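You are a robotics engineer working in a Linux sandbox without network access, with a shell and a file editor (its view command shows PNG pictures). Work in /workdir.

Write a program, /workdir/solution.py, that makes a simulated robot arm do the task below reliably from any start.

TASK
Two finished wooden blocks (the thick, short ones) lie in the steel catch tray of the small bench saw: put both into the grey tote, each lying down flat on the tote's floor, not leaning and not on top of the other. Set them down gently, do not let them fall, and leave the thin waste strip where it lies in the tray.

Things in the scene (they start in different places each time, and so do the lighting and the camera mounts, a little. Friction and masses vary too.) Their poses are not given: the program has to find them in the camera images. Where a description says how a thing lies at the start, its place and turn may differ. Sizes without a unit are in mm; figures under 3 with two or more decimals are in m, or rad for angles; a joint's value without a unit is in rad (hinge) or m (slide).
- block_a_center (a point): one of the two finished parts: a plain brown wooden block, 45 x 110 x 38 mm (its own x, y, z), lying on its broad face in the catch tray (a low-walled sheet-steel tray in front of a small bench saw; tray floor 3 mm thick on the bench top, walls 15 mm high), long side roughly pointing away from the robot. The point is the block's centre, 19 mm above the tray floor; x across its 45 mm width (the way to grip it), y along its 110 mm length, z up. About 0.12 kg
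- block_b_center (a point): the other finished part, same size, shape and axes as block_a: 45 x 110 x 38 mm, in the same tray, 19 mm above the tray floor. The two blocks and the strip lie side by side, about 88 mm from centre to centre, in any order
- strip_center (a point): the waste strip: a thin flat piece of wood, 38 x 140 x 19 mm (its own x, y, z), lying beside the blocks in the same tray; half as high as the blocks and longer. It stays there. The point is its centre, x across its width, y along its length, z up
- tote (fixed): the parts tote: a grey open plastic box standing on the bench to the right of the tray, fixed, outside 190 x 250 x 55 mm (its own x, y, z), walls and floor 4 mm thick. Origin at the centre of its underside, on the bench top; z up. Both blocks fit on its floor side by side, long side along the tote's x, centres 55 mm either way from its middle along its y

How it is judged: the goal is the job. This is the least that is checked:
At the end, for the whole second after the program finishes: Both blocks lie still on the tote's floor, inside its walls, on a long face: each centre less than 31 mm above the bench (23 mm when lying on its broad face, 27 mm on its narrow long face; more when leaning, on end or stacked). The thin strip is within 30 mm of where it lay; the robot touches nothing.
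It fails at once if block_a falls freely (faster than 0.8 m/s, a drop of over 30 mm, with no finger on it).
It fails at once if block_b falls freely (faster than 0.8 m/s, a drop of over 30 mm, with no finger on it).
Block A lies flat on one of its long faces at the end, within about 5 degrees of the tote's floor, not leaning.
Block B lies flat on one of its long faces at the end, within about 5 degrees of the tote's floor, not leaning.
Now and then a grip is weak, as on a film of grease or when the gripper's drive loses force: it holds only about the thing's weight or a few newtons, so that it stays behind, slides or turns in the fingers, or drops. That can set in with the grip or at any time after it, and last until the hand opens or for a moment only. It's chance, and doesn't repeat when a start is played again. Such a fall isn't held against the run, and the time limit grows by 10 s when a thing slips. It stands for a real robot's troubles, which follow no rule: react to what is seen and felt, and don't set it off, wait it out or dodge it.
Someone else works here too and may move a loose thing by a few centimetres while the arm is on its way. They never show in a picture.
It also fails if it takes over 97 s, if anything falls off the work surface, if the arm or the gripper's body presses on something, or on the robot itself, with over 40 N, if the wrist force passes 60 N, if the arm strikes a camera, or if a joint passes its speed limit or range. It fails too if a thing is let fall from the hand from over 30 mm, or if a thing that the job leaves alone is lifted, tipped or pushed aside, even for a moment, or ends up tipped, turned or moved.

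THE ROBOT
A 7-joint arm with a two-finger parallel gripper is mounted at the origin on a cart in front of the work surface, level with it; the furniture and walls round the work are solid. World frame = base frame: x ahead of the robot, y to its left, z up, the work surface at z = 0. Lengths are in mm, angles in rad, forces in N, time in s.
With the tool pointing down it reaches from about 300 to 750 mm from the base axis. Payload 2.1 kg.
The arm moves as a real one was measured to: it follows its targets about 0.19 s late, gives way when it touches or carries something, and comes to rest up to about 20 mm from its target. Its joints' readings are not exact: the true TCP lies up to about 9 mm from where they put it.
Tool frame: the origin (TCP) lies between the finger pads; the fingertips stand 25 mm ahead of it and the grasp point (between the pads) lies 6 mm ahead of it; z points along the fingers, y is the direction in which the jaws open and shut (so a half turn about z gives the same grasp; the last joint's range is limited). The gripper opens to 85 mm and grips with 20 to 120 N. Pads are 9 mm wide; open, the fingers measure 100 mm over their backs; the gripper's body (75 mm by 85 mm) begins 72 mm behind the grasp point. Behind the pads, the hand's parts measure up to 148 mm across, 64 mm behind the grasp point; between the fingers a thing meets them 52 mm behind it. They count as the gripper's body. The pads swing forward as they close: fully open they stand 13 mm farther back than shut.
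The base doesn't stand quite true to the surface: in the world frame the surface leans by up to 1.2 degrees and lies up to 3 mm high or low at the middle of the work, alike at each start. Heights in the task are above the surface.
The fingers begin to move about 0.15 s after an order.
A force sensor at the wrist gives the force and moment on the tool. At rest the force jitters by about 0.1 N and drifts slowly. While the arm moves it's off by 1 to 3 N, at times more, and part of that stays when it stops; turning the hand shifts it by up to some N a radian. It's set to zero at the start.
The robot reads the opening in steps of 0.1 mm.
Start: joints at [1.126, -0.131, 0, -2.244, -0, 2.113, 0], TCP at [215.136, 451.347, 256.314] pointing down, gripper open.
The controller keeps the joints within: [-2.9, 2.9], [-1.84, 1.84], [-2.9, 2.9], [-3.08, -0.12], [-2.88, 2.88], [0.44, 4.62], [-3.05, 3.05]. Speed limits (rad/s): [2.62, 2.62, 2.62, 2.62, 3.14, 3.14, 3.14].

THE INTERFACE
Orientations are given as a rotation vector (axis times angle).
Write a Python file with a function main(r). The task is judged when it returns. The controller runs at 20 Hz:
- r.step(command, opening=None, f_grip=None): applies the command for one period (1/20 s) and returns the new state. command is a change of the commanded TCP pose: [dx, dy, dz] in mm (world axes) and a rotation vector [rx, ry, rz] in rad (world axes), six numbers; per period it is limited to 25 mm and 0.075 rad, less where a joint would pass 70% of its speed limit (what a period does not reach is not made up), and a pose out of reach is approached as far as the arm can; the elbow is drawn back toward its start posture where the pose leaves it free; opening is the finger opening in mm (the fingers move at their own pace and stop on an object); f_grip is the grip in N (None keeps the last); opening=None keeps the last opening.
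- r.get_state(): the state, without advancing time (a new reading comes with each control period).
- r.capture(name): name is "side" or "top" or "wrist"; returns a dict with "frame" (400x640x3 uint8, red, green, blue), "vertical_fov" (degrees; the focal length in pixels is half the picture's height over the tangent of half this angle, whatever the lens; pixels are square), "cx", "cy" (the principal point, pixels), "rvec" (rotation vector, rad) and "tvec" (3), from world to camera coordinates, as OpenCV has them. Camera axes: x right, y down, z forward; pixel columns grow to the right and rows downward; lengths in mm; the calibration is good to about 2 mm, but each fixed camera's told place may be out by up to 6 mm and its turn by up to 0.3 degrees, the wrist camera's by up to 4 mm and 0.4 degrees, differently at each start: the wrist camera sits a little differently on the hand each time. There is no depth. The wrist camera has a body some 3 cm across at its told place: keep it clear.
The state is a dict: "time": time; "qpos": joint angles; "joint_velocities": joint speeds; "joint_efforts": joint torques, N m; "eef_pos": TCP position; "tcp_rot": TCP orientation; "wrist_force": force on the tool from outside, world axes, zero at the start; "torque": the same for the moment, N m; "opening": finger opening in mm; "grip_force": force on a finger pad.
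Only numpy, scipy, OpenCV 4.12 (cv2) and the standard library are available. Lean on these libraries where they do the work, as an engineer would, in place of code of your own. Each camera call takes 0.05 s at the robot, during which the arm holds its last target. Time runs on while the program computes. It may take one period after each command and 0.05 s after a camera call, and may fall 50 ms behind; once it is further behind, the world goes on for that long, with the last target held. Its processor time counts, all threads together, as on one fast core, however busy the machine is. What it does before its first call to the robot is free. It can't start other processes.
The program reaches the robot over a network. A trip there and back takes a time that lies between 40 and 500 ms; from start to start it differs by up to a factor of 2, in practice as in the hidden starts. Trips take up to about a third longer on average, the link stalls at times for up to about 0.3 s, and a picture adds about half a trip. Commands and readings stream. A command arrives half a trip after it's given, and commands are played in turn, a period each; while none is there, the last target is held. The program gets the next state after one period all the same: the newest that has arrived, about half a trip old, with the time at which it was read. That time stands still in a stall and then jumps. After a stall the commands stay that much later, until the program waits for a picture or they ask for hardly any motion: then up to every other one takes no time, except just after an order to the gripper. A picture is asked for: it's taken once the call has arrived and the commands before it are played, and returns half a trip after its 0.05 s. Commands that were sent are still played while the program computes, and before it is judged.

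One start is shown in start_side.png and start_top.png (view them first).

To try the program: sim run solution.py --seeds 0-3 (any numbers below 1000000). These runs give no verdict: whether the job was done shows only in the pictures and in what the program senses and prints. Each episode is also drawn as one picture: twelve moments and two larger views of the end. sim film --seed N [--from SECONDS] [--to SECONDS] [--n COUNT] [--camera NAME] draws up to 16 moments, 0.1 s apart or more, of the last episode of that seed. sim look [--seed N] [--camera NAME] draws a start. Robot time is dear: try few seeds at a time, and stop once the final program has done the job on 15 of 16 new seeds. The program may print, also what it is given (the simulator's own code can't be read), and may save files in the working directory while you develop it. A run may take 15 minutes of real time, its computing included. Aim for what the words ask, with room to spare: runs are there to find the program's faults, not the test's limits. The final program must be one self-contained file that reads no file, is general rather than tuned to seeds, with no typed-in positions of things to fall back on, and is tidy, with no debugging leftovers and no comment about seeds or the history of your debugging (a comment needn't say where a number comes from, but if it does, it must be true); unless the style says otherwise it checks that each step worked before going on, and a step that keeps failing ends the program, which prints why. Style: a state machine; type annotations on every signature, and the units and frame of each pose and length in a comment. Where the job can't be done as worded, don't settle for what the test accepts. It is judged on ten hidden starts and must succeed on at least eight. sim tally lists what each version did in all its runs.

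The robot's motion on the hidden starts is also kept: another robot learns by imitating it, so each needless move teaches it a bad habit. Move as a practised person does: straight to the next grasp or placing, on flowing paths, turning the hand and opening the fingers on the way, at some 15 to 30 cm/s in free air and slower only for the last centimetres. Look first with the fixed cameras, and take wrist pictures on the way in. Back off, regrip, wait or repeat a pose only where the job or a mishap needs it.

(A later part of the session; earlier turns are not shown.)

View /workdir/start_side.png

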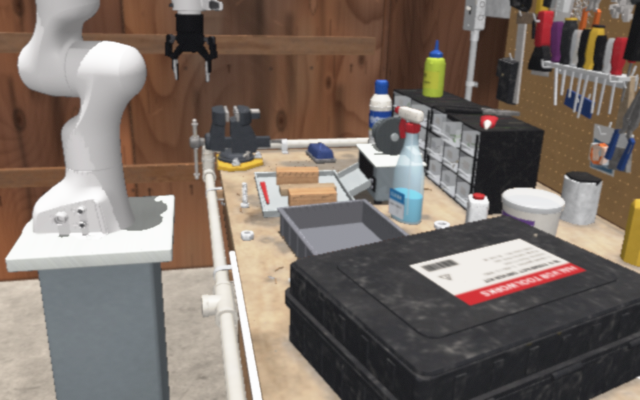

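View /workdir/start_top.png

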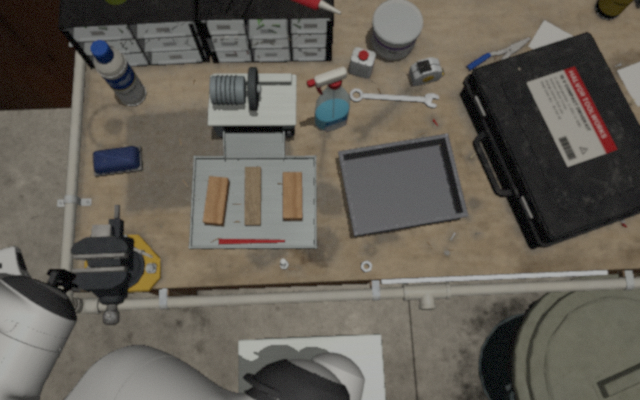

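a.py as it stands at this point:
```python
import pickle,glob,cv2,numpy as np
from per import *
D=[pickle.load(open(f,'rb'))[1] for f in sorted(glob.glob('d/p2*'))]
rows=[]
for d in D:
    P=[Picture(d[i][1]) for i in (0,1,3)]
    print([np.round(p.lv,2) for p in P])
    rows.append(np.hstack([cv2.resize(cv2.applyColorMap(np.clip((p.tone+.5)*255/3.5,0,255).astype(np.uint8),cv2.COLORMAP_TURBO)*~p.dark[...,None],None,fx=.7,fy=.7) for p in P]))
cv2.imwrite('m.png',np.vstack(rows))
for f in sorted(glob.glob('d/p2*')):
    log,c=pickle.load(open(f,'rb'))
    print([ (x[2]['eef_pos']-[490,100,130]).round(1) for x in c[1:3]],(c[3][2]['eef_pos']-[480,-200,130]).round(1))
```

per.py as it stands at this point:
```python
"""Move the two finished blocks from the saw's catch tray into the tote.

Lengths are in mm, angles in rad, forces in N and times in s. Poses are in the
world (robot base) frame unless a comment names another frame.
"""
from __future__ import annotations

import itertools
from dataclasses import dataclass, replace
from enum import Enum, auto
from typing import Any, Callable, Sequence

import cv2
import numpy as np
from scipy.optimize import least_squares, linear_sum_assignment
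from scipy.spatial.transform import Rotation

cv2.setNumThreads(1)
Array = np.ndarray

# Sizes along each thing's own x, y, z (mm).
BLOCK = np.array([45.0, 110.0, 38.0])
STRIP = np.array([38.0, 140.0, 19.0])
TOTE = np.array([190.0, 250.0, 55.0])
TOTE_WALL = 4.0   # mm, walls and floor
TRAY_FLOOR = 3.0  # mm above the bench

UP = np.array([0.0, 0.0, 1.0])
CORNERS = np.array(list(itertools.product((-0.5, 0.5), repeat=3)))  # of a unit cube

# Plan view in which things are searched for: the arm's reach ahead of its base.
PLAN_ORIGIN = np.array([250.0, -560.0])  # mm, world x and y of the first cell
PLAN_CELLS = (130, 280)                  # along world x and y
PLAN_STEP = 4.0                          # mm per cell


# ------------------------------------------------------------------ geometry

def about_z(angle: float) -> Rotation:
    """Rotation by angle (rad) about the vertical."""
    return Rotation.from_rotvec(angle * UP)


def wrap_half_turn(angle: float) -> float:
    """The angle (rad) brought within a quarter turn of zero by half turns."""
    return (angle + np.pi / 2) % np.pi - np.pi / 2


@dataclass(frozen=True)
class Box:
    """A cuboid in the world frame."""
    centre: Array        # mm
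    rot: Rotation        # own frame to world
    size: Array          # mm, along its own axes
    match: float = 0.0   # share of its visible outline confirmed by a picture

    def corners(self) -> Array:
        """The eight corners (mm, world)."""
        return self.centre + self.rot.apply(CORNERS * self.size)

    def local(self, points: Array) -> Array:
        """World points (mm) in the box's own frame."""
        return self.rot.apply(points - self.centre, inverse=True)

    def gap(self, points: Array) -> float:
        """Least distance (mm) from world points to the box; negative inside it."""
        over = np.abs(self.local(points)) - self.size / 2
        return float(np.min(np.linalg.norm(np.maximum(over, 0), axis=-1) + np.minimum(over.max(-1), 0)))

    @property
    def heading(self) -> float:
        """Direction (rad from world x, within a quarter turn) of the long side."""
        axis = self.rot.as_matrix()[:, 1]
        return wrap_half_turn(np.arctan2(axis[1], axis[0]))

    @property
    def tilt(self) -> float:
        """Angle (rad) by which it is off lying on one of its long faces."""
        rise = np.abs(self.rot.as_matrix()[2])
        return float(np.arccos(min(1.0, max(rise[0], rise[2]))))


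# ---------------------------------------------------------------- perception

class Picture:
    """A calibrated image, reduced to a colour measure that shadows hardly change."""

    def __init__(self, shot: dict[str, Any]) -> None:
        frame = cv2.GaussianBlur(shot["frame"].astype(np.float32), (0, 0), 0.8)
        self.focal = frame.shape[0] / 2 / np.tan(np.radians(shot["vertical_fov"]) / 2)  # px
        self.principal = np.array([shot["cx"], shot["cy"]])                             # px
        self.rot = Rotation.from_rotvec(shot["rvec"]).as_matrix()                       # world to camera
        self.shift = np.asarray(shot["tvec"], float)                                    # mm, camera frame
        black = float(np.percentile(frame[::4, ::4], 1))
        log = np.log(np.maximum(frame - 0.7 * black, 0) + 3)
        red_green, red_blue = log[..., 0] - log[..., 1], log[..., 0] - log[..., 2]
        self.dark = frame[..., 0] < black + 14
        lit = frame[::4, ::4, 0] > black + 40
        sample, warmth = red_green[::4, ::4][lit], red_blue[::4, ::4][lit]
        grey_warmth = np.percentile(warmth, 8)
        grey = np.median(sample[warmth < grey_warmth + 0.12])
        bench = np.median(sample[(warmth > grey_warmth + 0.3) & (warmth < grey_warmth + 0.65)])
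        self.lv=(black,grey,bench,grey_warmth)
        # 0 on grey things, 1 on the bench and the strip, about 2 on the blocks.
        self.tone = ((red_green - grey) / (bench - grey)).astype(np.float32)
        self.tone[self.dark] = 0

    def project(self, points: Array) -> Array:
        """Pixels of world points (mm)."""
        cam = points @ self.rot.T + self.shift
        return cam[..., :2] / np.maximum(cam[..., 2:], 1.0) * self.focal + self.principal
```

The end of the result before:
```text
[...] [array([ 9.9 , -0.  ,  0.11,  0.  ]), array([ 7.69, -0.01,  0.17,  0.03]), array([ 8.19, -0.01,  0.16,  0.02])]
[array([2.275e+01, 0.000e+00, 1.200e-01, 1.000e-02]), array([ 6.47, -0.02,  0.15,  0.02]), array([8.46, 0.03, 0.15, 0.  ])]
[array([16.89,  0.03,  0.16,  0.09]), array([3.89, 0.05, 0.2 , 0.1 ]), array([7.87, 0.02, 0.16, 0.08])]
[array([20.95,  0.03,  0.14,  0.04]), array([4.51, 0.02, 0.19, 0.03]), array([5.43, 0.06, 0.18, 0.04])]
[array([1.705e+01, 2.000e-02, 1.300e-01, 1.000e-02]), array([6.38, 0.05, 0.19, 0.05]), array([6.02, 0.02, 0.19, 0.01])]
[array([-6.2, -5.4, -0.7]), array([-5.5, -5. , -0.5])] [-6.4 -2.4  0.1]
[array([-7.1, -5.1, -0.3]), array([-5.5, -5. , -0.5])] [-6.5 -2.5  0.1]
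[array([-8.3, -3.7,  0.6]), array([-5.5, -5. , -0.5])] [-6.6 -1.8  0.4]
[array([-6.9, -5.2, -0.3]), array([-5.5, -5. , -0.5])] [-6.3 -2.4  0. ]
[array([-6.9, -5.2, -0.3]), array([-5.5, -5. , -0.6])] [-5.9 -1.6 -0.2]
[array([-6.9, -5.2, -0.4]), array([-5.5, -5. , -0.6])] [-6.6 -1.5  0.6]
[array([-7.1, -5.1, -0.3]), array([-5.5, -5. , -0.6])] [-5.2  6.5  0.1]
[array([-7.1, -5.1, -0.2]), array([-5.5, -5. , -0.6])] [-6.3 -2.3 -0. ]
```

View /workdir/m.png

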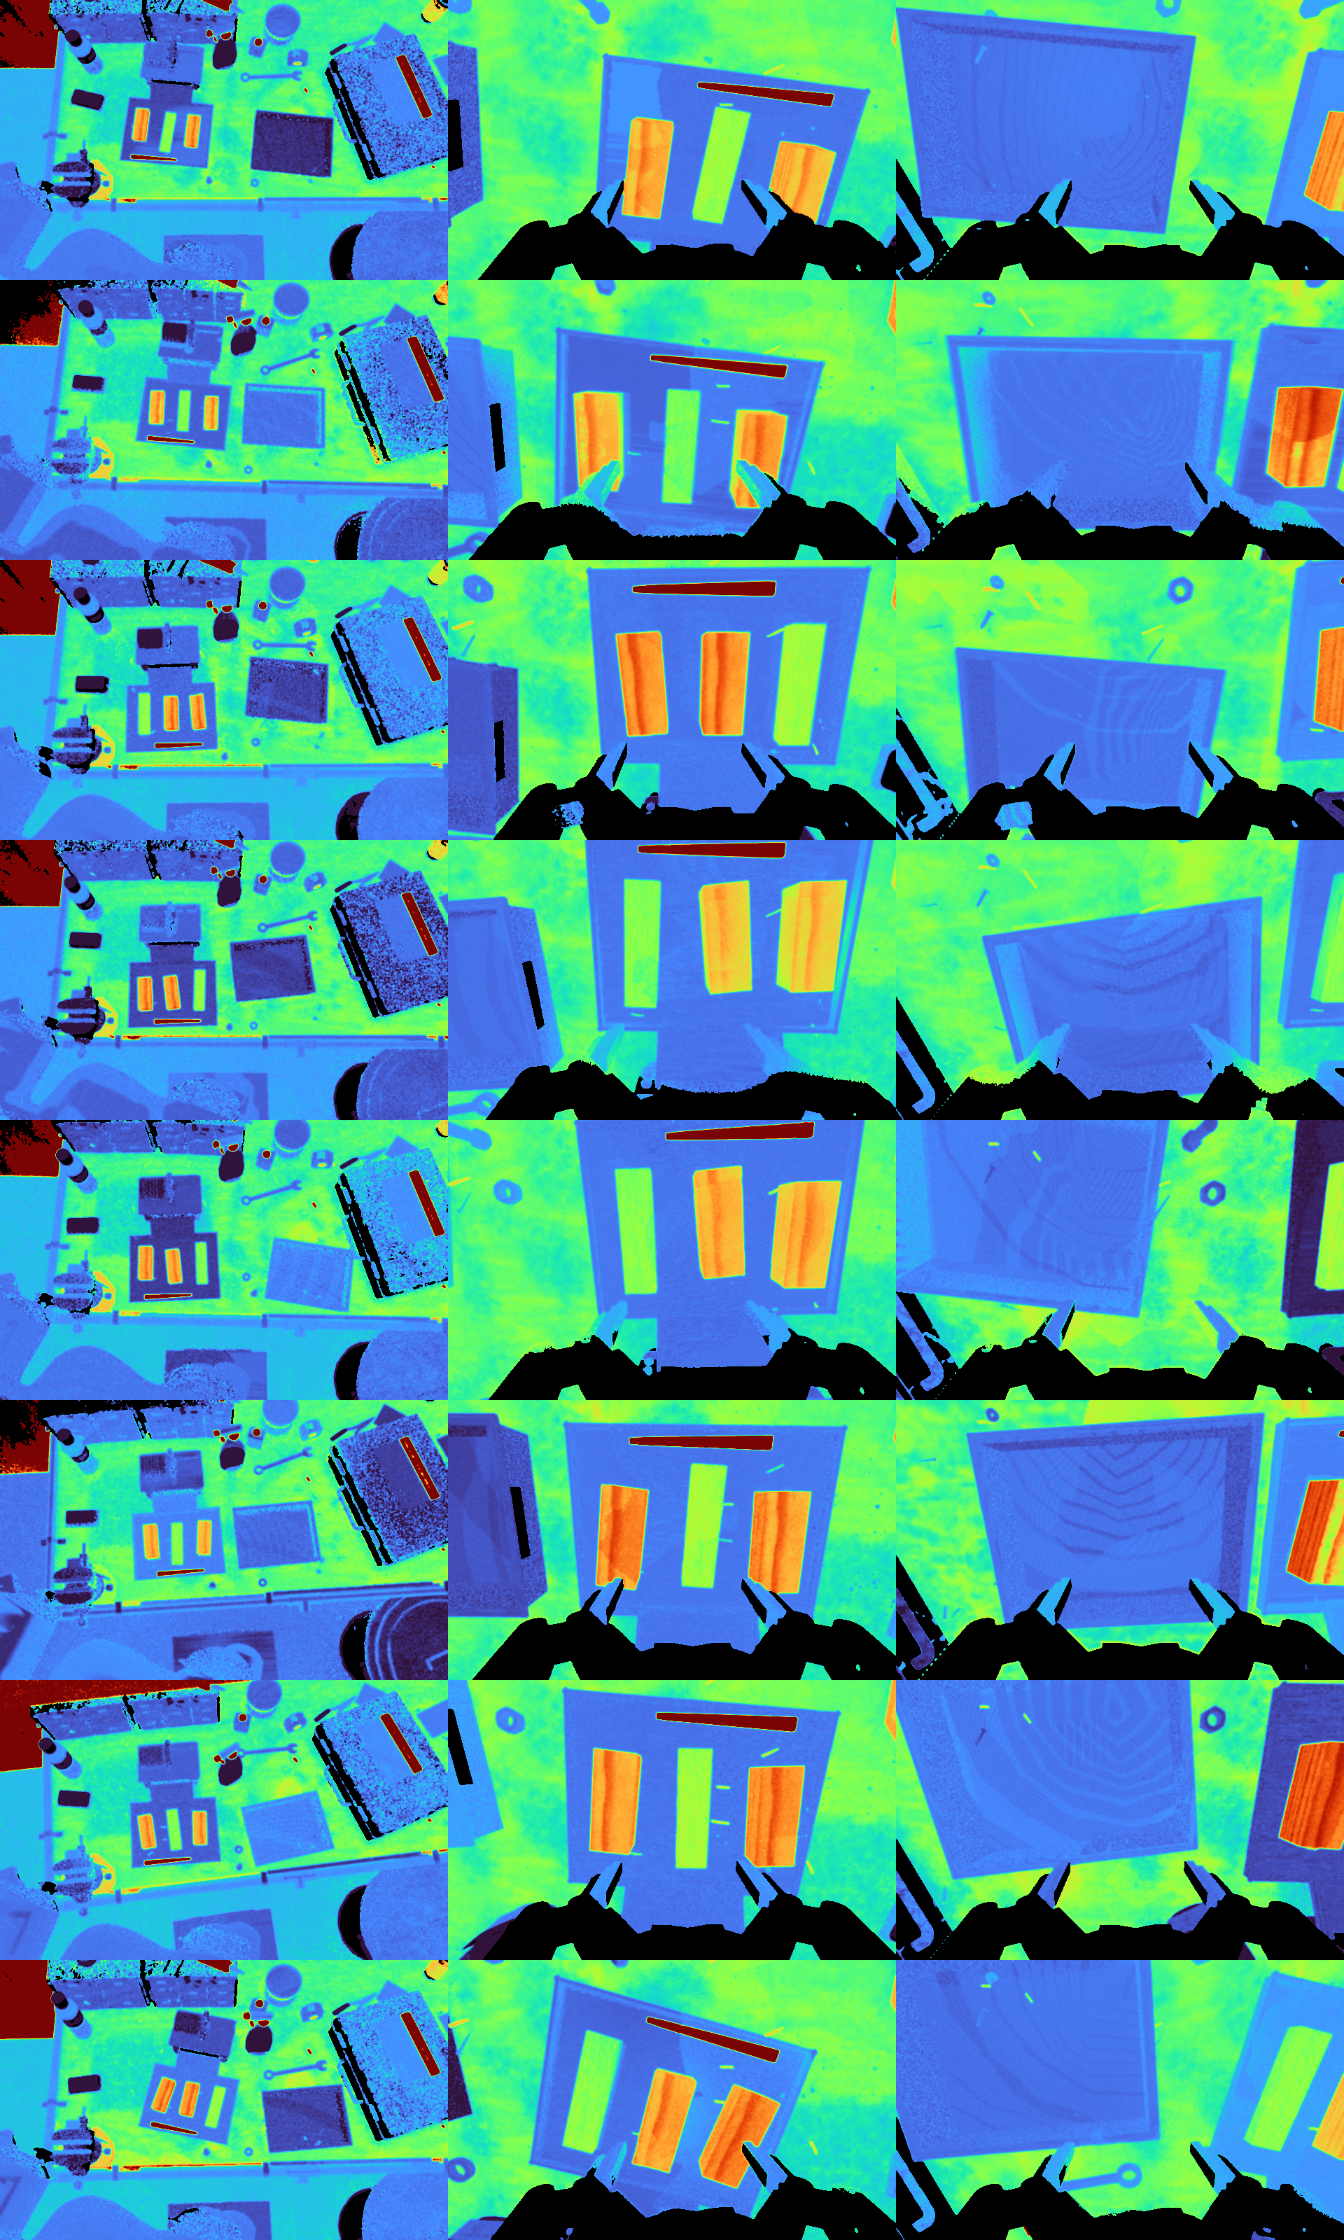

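```bash
cd /workdir; cat > solution.py <<'E'
"""Move the two finished blocks from the saw's catch tray into the tote.

The top camera finds the things; a wrist picture on the way in to each grasp and
each placing refines them. Lengths are in mm, angles in rad, forces in N, times
in s. Poses are in the world (robot base) frame unless a comment names another.
"""
from __future__ import annotations

import itertools
from collections import Counter
from dataclasses import dataclass, replace
from enum import Enum, auto
from typing import Any, Callable, Sequence

import cv2
import numpy as np
from scipy.optimize import linear_sum_assignment
from scipy.spatial.transform import Rotation

Array = np.ndarray

# Sizes along each thing's own x, y, z (mm).
BLOCK = np.array([45.0, 110.0, 38.0])
STRIP = np.array([38.0, 140.0, 19.0])
TOTE = np.array([190.0, 250.0, 55.0])
TOTE_WALL = 4.0   # mm, walls and floor
TRAY_FLOOR = 3.0  # mm above the bench

# Plan view in which things are searched for: the arm's reach ahead of its base.
PLAN_ORIGIN = np.array([250.0, -560.0])  # mm, world x and y of the first cell
PLAN_CELLS = (130, 280)                  # along world x and y
PLAN_STEP = 4.0                          # mm per cell

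# How far a fit may stray from its guess: mm along, then rad about, the box's own axes.
RESTING = np.array([30.0, 30.0, 4.0, 0.01, 0.01, 0.3])
RESTING_FAR = np.array([30.0, 30.0, 0.1, 0.001, 0.001, 0.3])  # too far off to judge height
IN_HAND = np.array([3.0, 15.0, 6.0, 0.3, 0.01, 0.02])
TUMBLED = np.array([30.0, 30.0, 20.0, 0.3, 0.3, 0.3])
GOOD_MATCH = 0.75  # share of an outline that a picture must confirm
FAIR_MATCH = 0.5

PERIOD = 0.05         # s per command
FREE_SPEED = 300.0    # mm/s, peak in free air
NEAR_SPEED = 120.0    # mm/s, peak on the way down to a grasp or a placing
TOUCH_SPEED = 18.0    # mm/s, when feeling for a surface
ACCELERATION = 1000.0  # mm/s^2, peak
TURN_SPEED = 1.1      # rad/s, peak
TIME_LIMIT = 92.0     # s
MAX_FAILURES = 4      # of any one step

TRAVEL_Z = 125.0    # mm, TCP height at which a held block clears the tote's rim
LOOK_Z = 100.0      # mm, TCP height of the wrist pictures on the way in
OVERVIEW_Z = 230.0  # mm, TCP height from which the wrist camera sees tray and tote
FINGERTIP = 22.0    # mm ahead of the TCP (tool z) with a block's width between the pads
GRIP_FORCE = 50.0   # N
TOUCH_FORCE = 3.5   # N, rise that means a held block has landed
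BUMP_FORCE = 10.0   # N, rise that means the hand has met something
SLOT_OFFSET = 46.0  # mm from the tote's middle along its y

UP = np.array([0.0, 0.0, 1.0])
CORNERS = np.array(list(itertools.product((-0.5, 0.5), repeat=3)))  # of a unit cube


# ------------------------------------------------------------------ geometry

def about_z(angle: float) -> Rotation:
    """Rotation by angle (rad) about the vertical."""
    return Rotation.from_rotvec(angle * UP)


def wrap_half_turn(angle: float) -> float:
    """The angle (rad) brought within a quarter turn of zero by half turns."""
    return (angle + np.pi / 2) % np.pi - np.pi / 2


def hand_down(heading: float) -> Rotation:
    """Tool orientation pointing down, jaws across a long side of this heading (rad)."""
    return about_z(heading) * Rotation.from_rotvec([np.pi, 0.0, 0.0])


def at_height(point: Array, z: float) -> Array:
    """The world point (mm) moved to height z (mm)."""
    return np.array([point[0], point[1], z])


@dataclass(frozen=True)
class Box:
    """A cuboid, in the world frame unless said otherwise."""
    centre: Array       # mm
    rot: Rotation       # own frame to world
    size: Array         # mm, along its own axes; y is the long side
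    match: float = 0.0  # share of its visible outline confirmed by a picture

    def corners(self) -> Array:
        """The eight corners (mm, world)."""
        return self.centre + self.rot.apply(CORNERS * self.size)

    def local(self, points: Array) -> Array:
        """World points (mm) in the box's own frame."""
        return (points - self.centre) @ self.rot.as_matrix()

    def distance(self, points: Array) -> Array:
        """Distance (mm) of each world point from the box; negative inside it."""
        over = np.abs(self.local(points)) - self.size / 2
        return np.linalg.norm(np.maximum(over, 0), axis=-1) + np.minimum(over.max(axis=-1), 0)

    @property
    def heading(self) -> float:
        """Direction of the long side (rad from world x, within a quarter turn)."""
        axis = self.rot.as_matrix()[:, 1]
        return wrap_half_turn(np.arctan2(axis[1], axis[0]))

    @property
    def tilt(self) -> float:
        """Angle (rad) by which it is off lying on one of its long faces."""
        rise = np.abs(self.rot.as_matrix()[2])
        return float(np.arccos(min(1.0, max(rise[0], rise[2]))))

    @property
    def bottom(self) -> float:
        """Height (mm, world) of its lowest corner."""
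        return float(self.corners()[:, 2].min())


def lying(centre: Array, heading: float, size: Array) -> Box:
    """A level box at centre (mm, world) with its long side along heading (rad)."""
    return Box(centre, about_z(heading - np.pi / 2), size)


def tote_walls(tote: Box) -> list[Box]:
    """The tote's four walls."""
    walls = []
    for axis, side in itertools.product(np.eye(3)[:2], (-1, 1)):
        offset = side * axis * (TOTE - TOTE_WALL) / 2  # mm, tote frame
        walls.append(Box(tote.centre + tote.rot.apply(offset), tote.rot, np.where(axis, TOTE_WALL, TOTE)))
    return walls


def finger_points(opening: float) -> Array:
    """Points (mm, tool frame) on the backs of the fingers and their links at an opening (mm)."""
    behind_tip = np.array([0.0, 12.0, 24.0, 36.0, 46.0, 60.0, 83.0])
    thickness = np.array([7.5, 7.5, 7.5, 10.0, 20.0, 26.0, 32.0])
    half_width = np.array([5.0, 5.0, 5.0, 8.0, 14.0, 18.0, 18.0])
    return np.concatenate([
        np.column_stack([edge * half_width, side * (opening / 2 + depth * thickness), FINGERTIP - behind_tip])
        for edge, side, depth in itertools.product((-1, 1), (-1, 1), (0.3, 1.0))])


# ---------------------------------------------------------------- perception

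class Picture:
    """A calibrated image, reduced to a colour measure that shadows hardly change."""

    def __init__(self, shot: dict[str, Any]) -> None:
        frame = cv2.GaussianBlur(shot["frame"].astype(np.float32), (0, 0), 0.7)
        self.focal = frame.shape[0] / 2 / np.tan(np.radians(shot["vertical_fov"]) / 2)  # px
        self.principal = np.array([shot["cx"], shot["cy"]])                             # px
        self.rot = Rotation.from_rotvec(shot["rvec"]).as_matrix()                       # world to camera
        self.shift = np.asarray(shot["tvec"], float)                                    # mm, camera frame

        black = float(np.percentile(frame[::4, ::4], 1))
        log = np.log(np.maximum(frame - 0.7 * black, 0) + 3)
        red_green, red_blue = log[..., 0] - log[..., 1], log[..., 0] - log[..., 2]
        lit = frame[::4, ::4, 0] > black + 40
        redness, warmth = red_green[::4, ::4][lit], red_blue[::4, ::4][lit]
        warmth = warmth - np.percentile(warmth, 8)
        grey = np.median(redness[warmth < 0.12])
        on_bench = redness[(warmth > 0.3) & (warmth < 0.65)]
        span = np.clip(np.median(on_bench) - grey, 0.1, 0.19) if on_bench.size else 0.15
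        # Tone is 0 on grey things, 1 on the bench and the strip, and about 2 on the blocks.
        self.tone = ((red_green - grey) / span).astype(np.float32)
        self.visible = (frame[..., 0] > black + 12).astype(np.float32)  # 0 on the black hand
        garish = (self.tone > 3.4) | (red_blue - red_green > 0.8)       # red or yellow things
        self.tone[garish] = 0.0
        self.grey = np.clip((0.75 - self.tone) / 0.4, 0, 1) * ~garish
        self.block = np.clip((self.tone - 1.25) / 0.35, 0, 1)
        self.pale_wood = np.clip(1 - self.grey - self.block, 0, 1) * ~garish

    def project(self, points: Array) -> Array:
        """Pixels of world points (mm)."""
        cam = points @ self.rot.T + self.shift
        return cam[..., :2] / np.maximum(cam[..., 2:], 1.0) * self.focal + self.principal

    @staticmethod
    def sample(image: Array, pixels: Array) -> Array:
        """Values of an image at a grid of pixels; zero outside it."""
        return cv2.remap(image, pixels.astype(np.float32), None, cv2.INTER_LINEAR)

    def plan(self, image: Array, z: float) -> Array:
        """The visible part of an image laid on the plan view at height z (mm)."""
        cells = np.moveaxis(np.indices(PLAN_CELLS), 0, -1) * PLAN_STEP + PLAN_ORIGIN
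        return self.sample(image * self.visible, self.project(np.dstack([cells, np.full(PLAN_CELLS, z)])))


def locate(inside: Array, outside: Array, size: Array, z: float, count: int) -> list[Box]:
    """Level boxes (centre height z, mm) whose footprints are full in one plan and ringed by none in the other."""
    half, ring = size[:2] / 2, 14.0  # mm
    radius = int(np.hypot(*(half + ring)) / PLAN_STEP) + 1
    x, y = np.mgrid[-radius:radius + 1, -radius:radius + 1] * PLAN_STEP  # mm from the centre
    headings = np.linspace(-np.pi / 2, np.pi / 2, 24, endpoint=False)
    scores = []
    for heading in headings:
        c, s = np.cos(heading), np.sin(heading)
        beyond = np.maximum(np.abs(y * c - x * s) - half[0], np.abs(x * c + y * s) - half[1])
        core, rim = beyond < 0, (beyond > 2) & (beyond < ring)
        scores.append(cv2.filter2D(inside, -1, core / core.sum(), borderType=cv2.BORDER_CONSTANT)
                      - cv2.filter2D(outside, -1, rim / rim.sum(), borderType=cv2.BORDER_CONSTANT))
    best, best_heading = np.max(scores, axis=0), headings[np.argmax(scores, axis=0)]
    cells = np.dstack([np.moveaxis(np.indices(PLAN_CELLS), 0, -1) * PLAN_STEP + PLAN_ORIGIN,
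                       np.full(PLAN_CELLS, z)])
    found: list[Box] = []
    while len(found) < count and best.max() > 0.4:
        cell = np.unravel_index(best.argmax(), best.shape)
        found.append(lying(cells[cell], best_heading[cell], size))
        best[found[-1].distance(cells) < 0.4 * size[0]] = 0
    return found


def outline(picture: Picture, box: Box) -> tuple[Array, Array]:
    """Points along a box's silhouette (mm, world) and the outward image direction at each."""
    corners = box.corners()
    pixels = picture.project(corners)
    hull = cv2.convexHull(pixels.astype(np.float32), returnPoints=False).ravel()
    points, normals = [], []
    for a, b in zip(hull, np.roll(hull, -1)):
        edge = pixels[b] - pixels[a]
        length = np.linalg.norm(edge)
        share = np.linspace(0, 1, int(np.clip(length / 4, 1, 40)) + 2)[1:-1, None]
        points.append(corners[a] + share * (corners[b] - corners[a]))
        normals.append(np.tile([edge[1] / length, -edge[0] / length], (len(share), 1)))
    return np.concatenate(points), np.concatenate(normals)


def find_edges(picture: Picture, region: Array, sign: int, pixels: Array, normals: Array,
               reach: int) -> tuple[Array, Array, Array]:
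    """Offsets (px) to the region's border along each normal, which were found, and which could be seen.

    sign is +1 for a thing of higher tone than its surroundings and -1 for one of lower tone.
    """
    offsets = np.arange(-reach - 2, reach + 2.1, 0.5)
    rays = pixels[:, None] + offsets[:, None] * normals[:, None]
    tone = sign * np.clip(picture.sample(picture.tone, rays), 0, 1.9)
    visible = picture.sample(picture.visible, rays) > 0.99
    seen = visible[:, :-8] & visible[:, 8:]
    offsets = offsets[4:-4]
    strength = (tone[:, 2:-6] - tone[:, 6:-2]) * picture.sample(region, rays)[:, :-8] * seen
    best = np.argmax(strength * (1 - 0.5 * (offsets / reach) ** 2), axis=1)
    peak = np.maximum(strength, 0) ** 2 * (np.abs(offsets - offsets[best, None]) <= 1.5)
    found = strength[np.arange(len(best)), best] > 0.2
    return peak @ offsets / (peak.sum(axis=1) + 1e-9), found, seen[:, len(offsets) // 2]


def fit(picture: Picture, guess: Box, region: Array, freedom: Array, sign: int = 1, reach: float = 14.0) -> Box:
    """Move a box until its silhouette lies on a region's border, searching within reach (mm)."""
    depth = (picture.rot @ guess.centre + picture.shift)[2]  # mm
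    box, change = guess, np.zeros(6)                         # mm and rad, in the guess's frame
    axes = guess.rot.as_matrix().T
    for share in (1.0, 1.0, 0.6, 0.35, 0.2, 0.2):
        span = max(3, int(share * reach * picture.focal / depth))  # px
        points, normals = outline(picture, box)
        pixels = picture.project(points)
        offset, found, seen = find_edges(picture, region, sign, pixels, normals, span)
        if found.sum() < 10:
            return replace(guess, match=0.0)
        motions = [axis + 0 * points for axis in axes] + [np.cross(axis, points - box.centre) for axis in axes]
        jacobian = np.column_stack([((picture.project(points + 1e-3 * motion) - pixels) * normals).sum(axis=1) * 1e3
                                    for motion in motions])
        step = np.zeros(6)
        for _ in range(4):  # reweighted least squares, held towards the guess
            miss = offset - jacobian @ step
            weight = 0.5 * found / np.sqrt(1 + (miss / (0.25 * span)) ** 2)
            step = np.linalg.lstsq(np.vstack([jacobian * weight[:, None], np.diag(1 / freedom)]),
                                   np.concatenate([offset * weight, -change / freedom]), rcond=None)[0]
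        change = change + step
        match = np.sum(found & (np.abs(miss) < 1.5)) / max(seen.sum(), 0.4 * len(seen))
        box = Box(guess.centre + change[:3] @ axes, guess.rot * Rotation.from_rotvec(change[3:]), guess.size,
                  min(1.0, float(match)))
    return box


def fit_block(picture: Picture, guess: Box, freedom: Array) -> Box:
    """The pose that explains a block best: on its broad face, on its narrow face, or leaning."""
    broad = fit(picture, guess, picture.block, freedom)
    if broad.match > 0.88:
        return broad
    on_edge = lying(guess.centre + UP * (BLOCK[0] - BLOCK[2]) / 2, guess.heading, BLOCK[::-1])
    level = max(broad, fit(picture, on_edge, picture.block, freedom), key=lambda box: box.match)
    if level.match > 0.88 or freedom is RESTING_FAR:
        return level
    leans = [(0.0, 0.0, 25.0), (0.0, 0.6, 10.0), (0.0, -0.6, 10.0), (0.0, np.pi / 2, 25.0),
             (0.4, 0.0, 20.0), (-0.4, 0.0, 20.0)]  # pitch (rad), roll (rad), raise (mm)
    leaning = max((fit(picture, Box(guess.centre + UP * rise, guess.rot * Rotation.from_rotvec([pitch, roll, 0]), BLOCK),
                       picture.block, TUMBLED) for pitch, roll, rise in leans), key=lambda box: box.match)
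    return leaning if leaning.match > level.match + 0.12 else level


def find_blocks(picture: Picture, freedom: Array) -> list[Box]:
    """The blocks that lie in view."""
    z = TRAY_FLOOR + BLOCK[2] / 2
    plan = picture.plan(picture.block, z + BLOCK[2] / 4)
    blocks: list[Box] = []
    for guess in locate(plan, 0.6 * plan, BLOCK, z, 3):
        if len(blocks) < 2 and all(other.distance(guess.centre) > 5 for other in blocks):
            block = fit_block(picture, guess, freedom)
            if block.match > FAIR_MATCH and all(other.distance(block.centre) > 5 for other in blocks):
                blocks.append(block)
    return blocks


def find_strip(picture: Picture, freedom: Array) -> Box | None:
    """The strip: pale wood with the grey tray all round it."""
    z = TRAY_FLOOR + STRIP[2] / 2
    wood = picture.plan(picture.pale_wood, z + STRIP[2] / 4)
    strips = [fit(picture, guess, picture.pale_wood, freedom) for guess in locate(wood, wood, STRIP, z, 1)]
    return next((strip for strip in strips if strip.match > FAIR_MATCH), None)


def find_tote(picture: Picture) -> Box | None:
    """The tote: a grey patch of its size with the bench all round it."""
    grey = picture.plan(picture.grey, TOTE[2] * 0.7)
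    bench = picture.plan(picture.pale_wood, TOTE[2] * 0.7)
    totes = [fit(picture, guess, picture.grey, RESTING_FAR, -1, 20.0)
             for guess in locate(grey, 1 - bench, TOTE, TOTE[2] / 2, 1)]
    return next((tote for tote in totes if tote.match > FAIR_MATCH), None)
E
cat > a.py <<'E'
import pickle,glob,cv2,numpy as np,time
from solution import *
cv2.setNumThreads(1)
def draw(im,p,b,col=(0,255,0)):
    if b is None: return
    px=p.project(b.corners())
    for i in range(8):
        for k in(1,2,4):
            if i&k==0: cv2.line(im,tuple((px[i]*16).astype(int)),tuple((px[i|k]*16).astype(int)),col,1,cv2.LINE_AA,4)
def f(b): return None if b is None else '%s h%.3f t%.2f m%.2f w%d'%(b.centre.round(1),b.heading,b.tilt,b.match,b.size[0])
if __name__=='__main__':
  D=[pickle.load(open(x,'rb'))[1] for x in sorted(glob.glob('d/p2*'))]
  rows=[]
  for d in D:
    row=[]
    for i in range(4):
        t=time.process_time();p=Picture(d[i][1]);fr=RESTING if i else RESTING_FAR
        if i==0: tote=find_tote(p);bs=find_blocks(p,fr)+[find_strip(p,fr),tote]
        elif i<3: bs=find_blocks(p,fr)+[find_strip(p,fr)]
        else: bs=[fit(p,tote,p.grey,RESTING,-1,25)]
        print(i,'%.3f'%(time.process_time()-t),*[f(b) for b in bs],sep=' | ')
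        im=d[i][1]['frame'][...,::-1].copy()
        for b in bs: draw(im,p,b)
        if i!=2: row.append(im)
    rows.append(np.hstack(row));print()
  cv2.imwrite('m.png',np.vstack(rows[:4]))
E
OMP_NUM_THREADS=1 python3 a.py
```

View /workdir/m.png

```text
0 | 3.720 | [511.8 248.5  25.5] h-0.085 t0.00 m0.87 w38 | [493.6  73.9  22. ] h-0.081 t0.00 m0.88 w45 | [493.1 158.4  12.5] h-0.117 t0.00 m0.92 w38 | None
1 | 2.603 | [499.8  68.2  24.3] h-0.090 t0.00 m1.00 w45 | [521.  250.   19.6] h-0.044 t0.00 m0.86 w45 | [498.  155.2  11.4] h-0.120 t0.00 m0.90 w38
2 | 2.199 | [499.1  68.   24.2] h-0.088 t0.00 m1.00 w45 | [519.7 248.5  22.2] h-0.051 t0.00 m0.91 w45 | [497.1 155.2  11.1] h-0.119 t0.00 m0.91 w38
Traceback (most recent call last):
  File "/workdir/a.py", line 20, in <module>
    else: bs=[fit(p,tote,p.grey,RESTING,-1,25)]
              ~~~^^^^^^^^^^^^^^^^^^^^^^^^^^^^^
  File "/workdir/solution.py", line 255, in fit
    depth = (picture.rot @ guess.centre + picture.shift)[2]  # mm
                           ^^^^^^^^^^^^
AttributeError: 'NoneType' object has no attribute 'centre'
```

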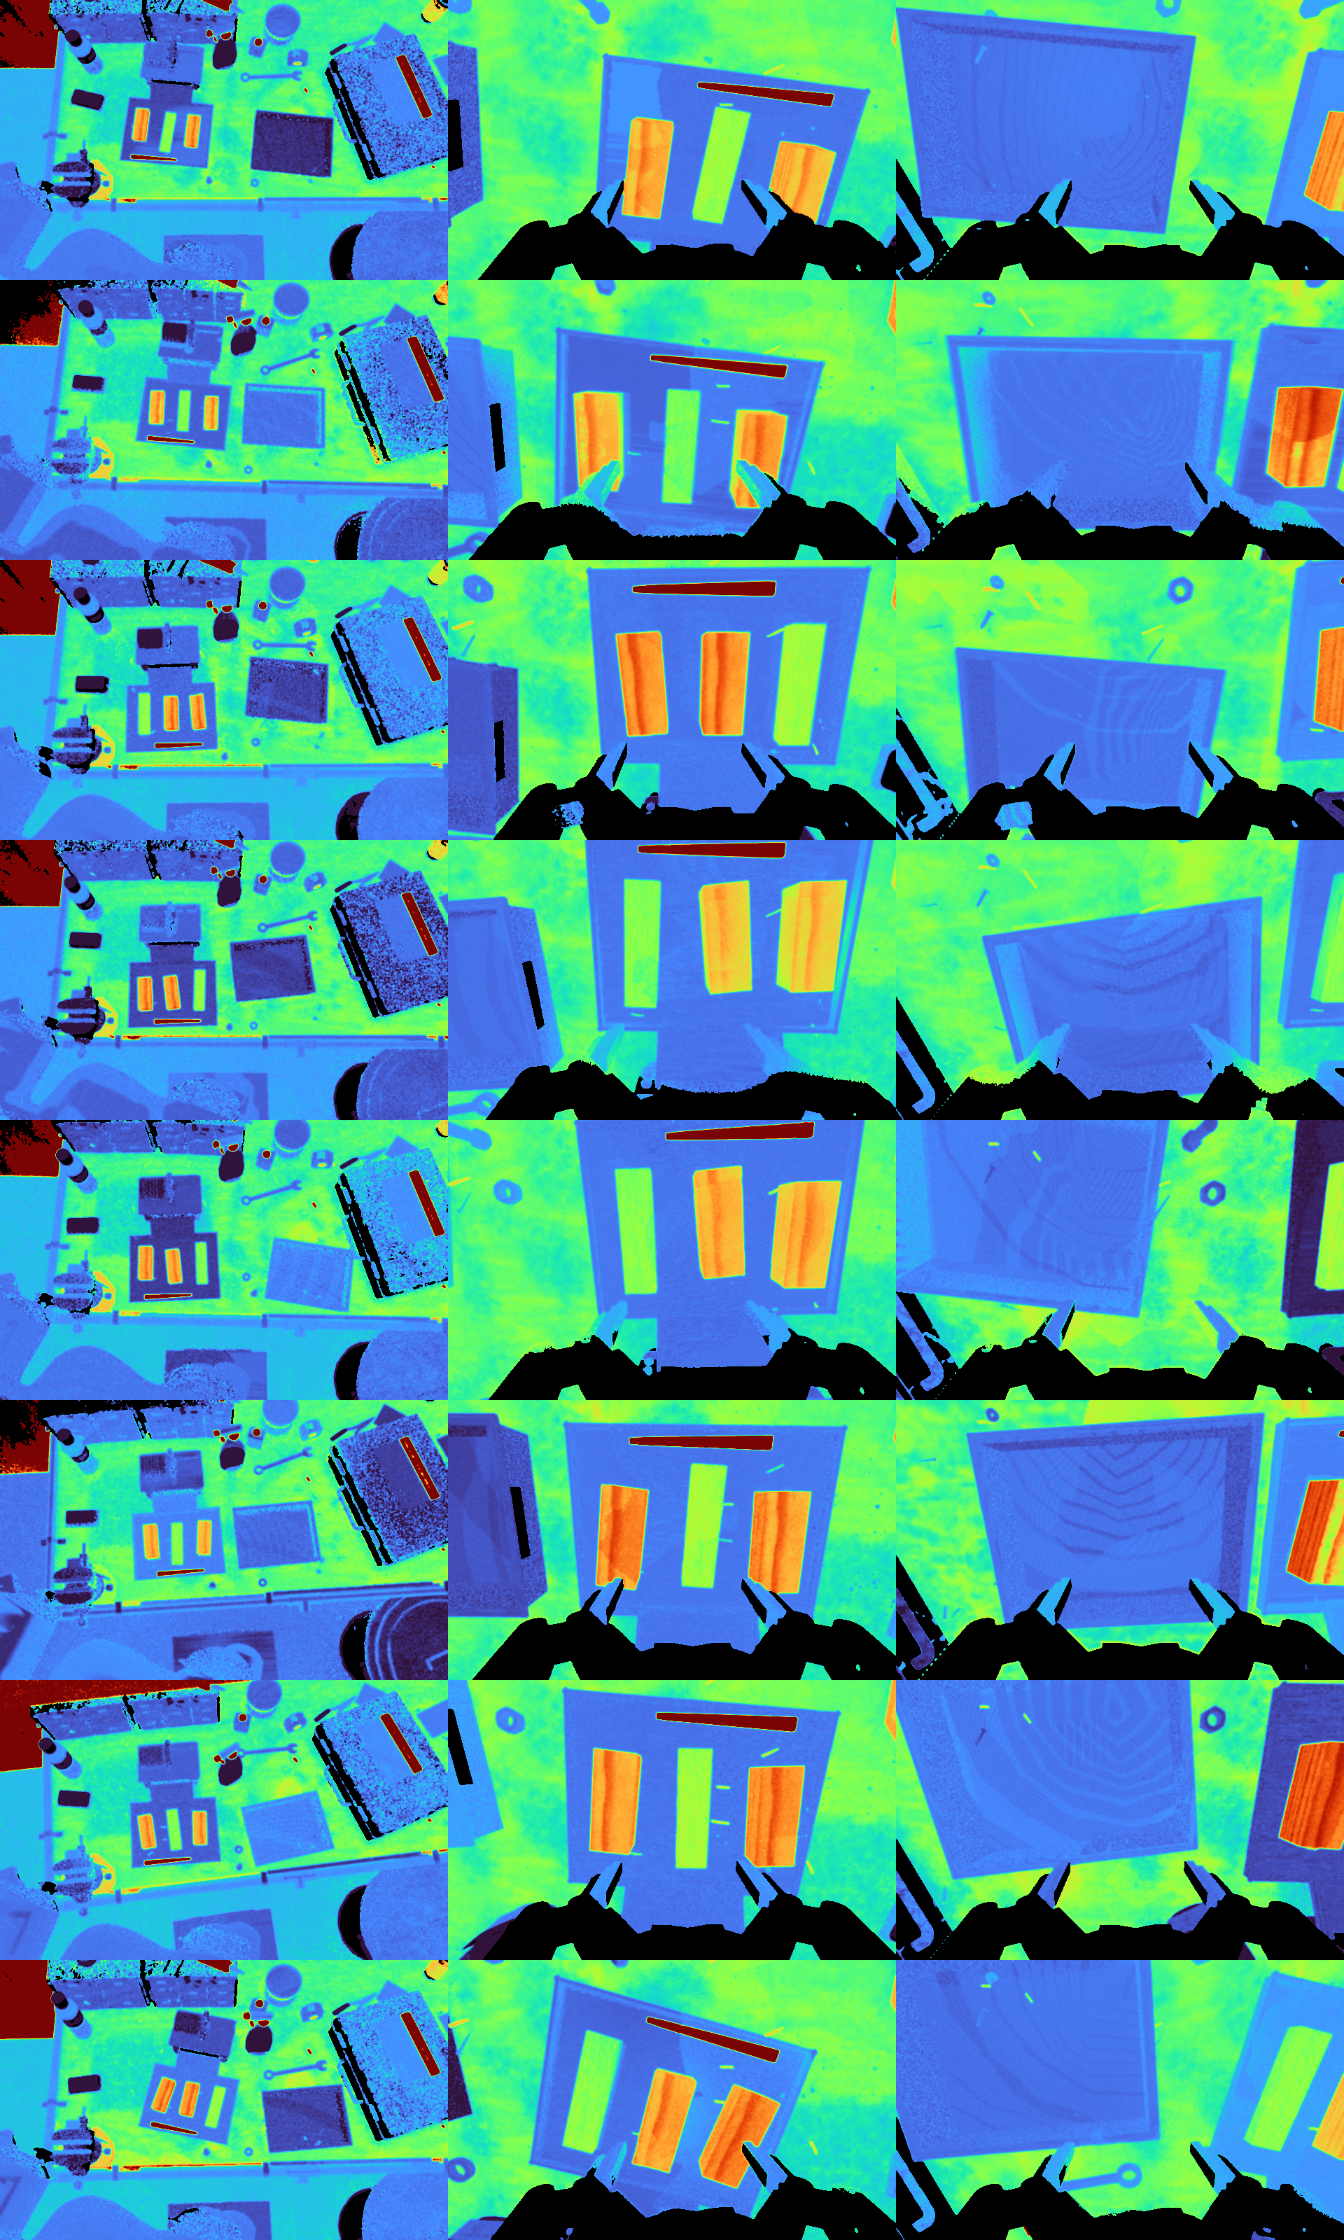

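```bash
cd /workdir; cat > b.py <<'E'
from a import *
import cProfile
d=pickle.load(open(sorted(glob.glob('d/p2*'))[0],'rb'))[1]
def go():
    p=Picture(d[1][1]);find_blocks(p,RESTING);find_strip(p,RESTING)
cProfile.run('go()','prof')
import pstats;pstats.Stats('prof').sort_stats('tottime').print_stats(8)
p=Picture(d[0][1])
grey = p.plan(p.grey, 38);bench=p.plan(p.pale_wood,38)
print(grey.dtype,bench.dtype)
for g in locate(grey,1-bench,TOTE,27,3): print(f(g),f(fit(p,g,p.grey,RESTING_FAR,-1,20)))
E
OMP_NUM_THREADS=1 python3 b.py
```

```text
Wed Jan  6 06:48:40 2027    prof

         52540 function calls (52264 primitive calls) in 2.086 seconds

   Ordered by: internal time
   List reduced from 188 to 8 due to restriction <8>

   ncalls  tottime  percall  cumtime  percall filename:lineno(function)
       96    1.856    0.019    1.856    0.019 {filter2D}
        1    0.022    0.022    0.035    0.035 /workdir/solution.py:154(__init__)
      728    0.020    0.000    0.020    0.000 {method 'reduce' of 'numpy.ufunc' objects}
       10    0.018    0.002    0.129    0.013 /workdir/solution.py:253(fit)
        2    0.015    0.008    1.913    0.957 /workdir/solution.py:195(locate)
       60    0.014    0.000    0.030    0.000 /workdir/solution.py:234(find_edges)
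       65    0.013    0.000    0.013    0.000 {method 'argmax' of 'numpy.ndarray' objects}
      182    0.013    0.000    0.013    0.000 {remap}


float32 float32
[ 466. -224.   27.] h-0.131 t0.00 m0.00 w190 [ 476.8 -227.3   27. ] h-0.119 t0.00 m0.44 w190
[ 642. -472.   27.] h0.000 t0.00 m0.00 w190 [ 642.3 -454.    27. ] h0.177 t0.00 m0.13 w190
[342. 448.  27.] h-1.571 t0.00 m0.00 w190 [329.9 442.4  27. ] h1.486 t0.00 m0.10 w190
```

```bash
cd /workdir; python3 - <<'E'
s=open('solution.py').read()
a=s.index('def locate(');b=s.index('def outline(')
s=s[:a]+'''@cache
def footprint_spectra(width: float, length: float) -> Array:
    """Spectra of averaging kernels for a rectangle (mm) and the ring round it, at each heading."""
    x, y = np.meshgrid(*(np.fft.fftfreq(n, 1 / n) * PLAN_STEP for n in PLAN_CELLS), indexing="ij")  # mm
    c, s = np.cos(HEADINGS)[:, None, None], np.sin(HEADINGS)[:, None, None]
    beyond = np.maximum(np.abs(y * c - x * s) - width / 2, np.abs(x * c + y * s) - length / 2)      # mm
    kernels = np.array([beyond < 0, (beyond > 2) & (beyond < 16)], np.float32)
    return fft.rfft2(kernels / kernels.sum(axis=(2, 3), keepdims=True))


def locate(inside: Array, outside: Array, size: Array, z: float, count: int) -> list[Box]:
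    """Level boxes at height z (mm) with much of one plan inside them and little of the other round them."""
    core, ring = footprint_spectra(size[0], size[1])
    scores = fft.irfft2(core * fft.rfft2(inside) - ring * fft.rfft2(outside), PLAN_CELLS)
    best, cells = scores.max(axis=0), plan_cells(z)
    found: list[Box] = []
    while len(found) < count and best.max() > 0.4:
        row, column = np.unravel_index(best.argmax(), best.shape)
        found.append(lying(cells[row, column], HEADINGS[scores[:, row, column].argmax()], size))
        best[found[-1].distance(cells) < 0.4 * size[0]] = 0
    return found


'''+s[b:]
s=s.replace('''        cells = np.moveaxis(np.indices(PLAN_CELLS), 0, -1) * PLAN_STEP + PLAN_ORIGIN
        return self.sample(image * self.visible, self.project(np.dstack([cells, np.full(PLAN_CELLS, z)])))
''','''        return self.sample(image * self.visible, self.project(plan_cells(z)))
''')
s=s.replace('''class Picture:''','''def plan_cells(z: float) -> Array:
    """World points (mm) of the plan view's cells at height z (mm)."""
    return np.dstack([np.moveaxis(np.indices(PLAN_CELLS), 0, -1) * PLAN_STEP + PLAN_ORIGIN, np.full(PLAN_CELLS, z)])


class Picture:''')
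s=s.replace('''np.array([250.0, -560.0])''','np.array([240.0, -540.0])').replace('(130, 280)','(108, 216)').replace('PLAN_STEP = 4.0                          # mm per cell','PLAN_STEP = 5.0                          # mm per cell\nHEADINGS = np.linspace(-np.pi / 2, np.pi / 2, 24, endpoint=False)  # rad')
s=s.replace('from typing','from functools import cache\nfrom typing').replace('from scipy.optimize','from scipy import fft\nfrom scipy.optimize')
open('solution.py','w').write(s)
E
cat > b.py <<'E'
from a import *
D=[pickle.load(open(x,'rb'))[1] for x in sorted(glob.glob('d/p2*'))]
rows=[]
for d in D:
    p=Picture(d[0][1]);q=Picture(d[3][1])
    grey = p.plan(p.grey, 38);bench=p.plan(p.pale_wood,38)
    g=locate(grey,1-bench,TOTE,27.5,1)[0]
    o=[]
    for e in (0,4,8,12,16):
        t=fit(p,replace(g,size=TOTE+[e,e,0]),p.grey,RESTING_FAR,-1,20);w=fit(q,t,q.grey,RESTING,-1,25)
        o.append('%.2f/%.2f z%.1f'%(t.match,w.match,w.centre[2]))
        if e==0:
            im=d[0][1]['frame'][...,::-1].copy();i2=d[3][1]['frame'][...,::-1].copy()
            draw(i2,q,w);draw(im,p,t);rows.append(np.hstack([cv2.resize(im[90:290,220:540],None,fx=2,fy=2),i2]))
    print(o)
cv2.imwrite('m.png',np.vstack(rows[:4]))
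E
OMP_NUM_THREADS=1 python3 b.py
```

View /workdir/m.png

```text
['0.45/0.68 z27.5', '0.44/0.68 z27.5', '0.44/0.68 z27.5', '0.44/0.67 z31.0', '0.43/0.67 z27.9']
['0.46/0.29 z21.0', '0.44/0.38 z27.9', '0.43/0.39 z27.9', '0.43/0.40 z27.9', '0.42/0.40 z27.9']
['0.44/0.21 z27.5', '0.43/0.21 z37.5', '0.43/0.21 z39.6', '0.42/0.21 z36.8', '0.42/0.23 z36.3']
['0.44/0.24 z41.3', '0.44/0.29 z41.4', '0.43/0.28 z37.9', '0.43/0.27 z34.3', '0.42/0.30 z32.5']
['0.37/0.00 z27.5', '0.37/0.00 z27.5', '0.36/0.00 z27.5', '0.36/0.00 z27.5', '0.33/0.00 z27.5']
['0.35/0.00 z27.5', '0.35/0.00 z27.5', '0.34/0.00 z27.5', '0.35/0.00 z27.5', '0.34/0.00 z27.5']
['0.78/0.98 z37.2', '1.00/0.98 z33.9', '1.00/0.98 z30.6', '0.51/0.99 z27.3', '0.33/0.99 z23.9']
['0.50/0.84 z32.1', '0.98/0.87 z37.1', '1.00/0.87 z34.2', '0.51/0.87 z31.1', '0.48/0.87 z28.0']
```

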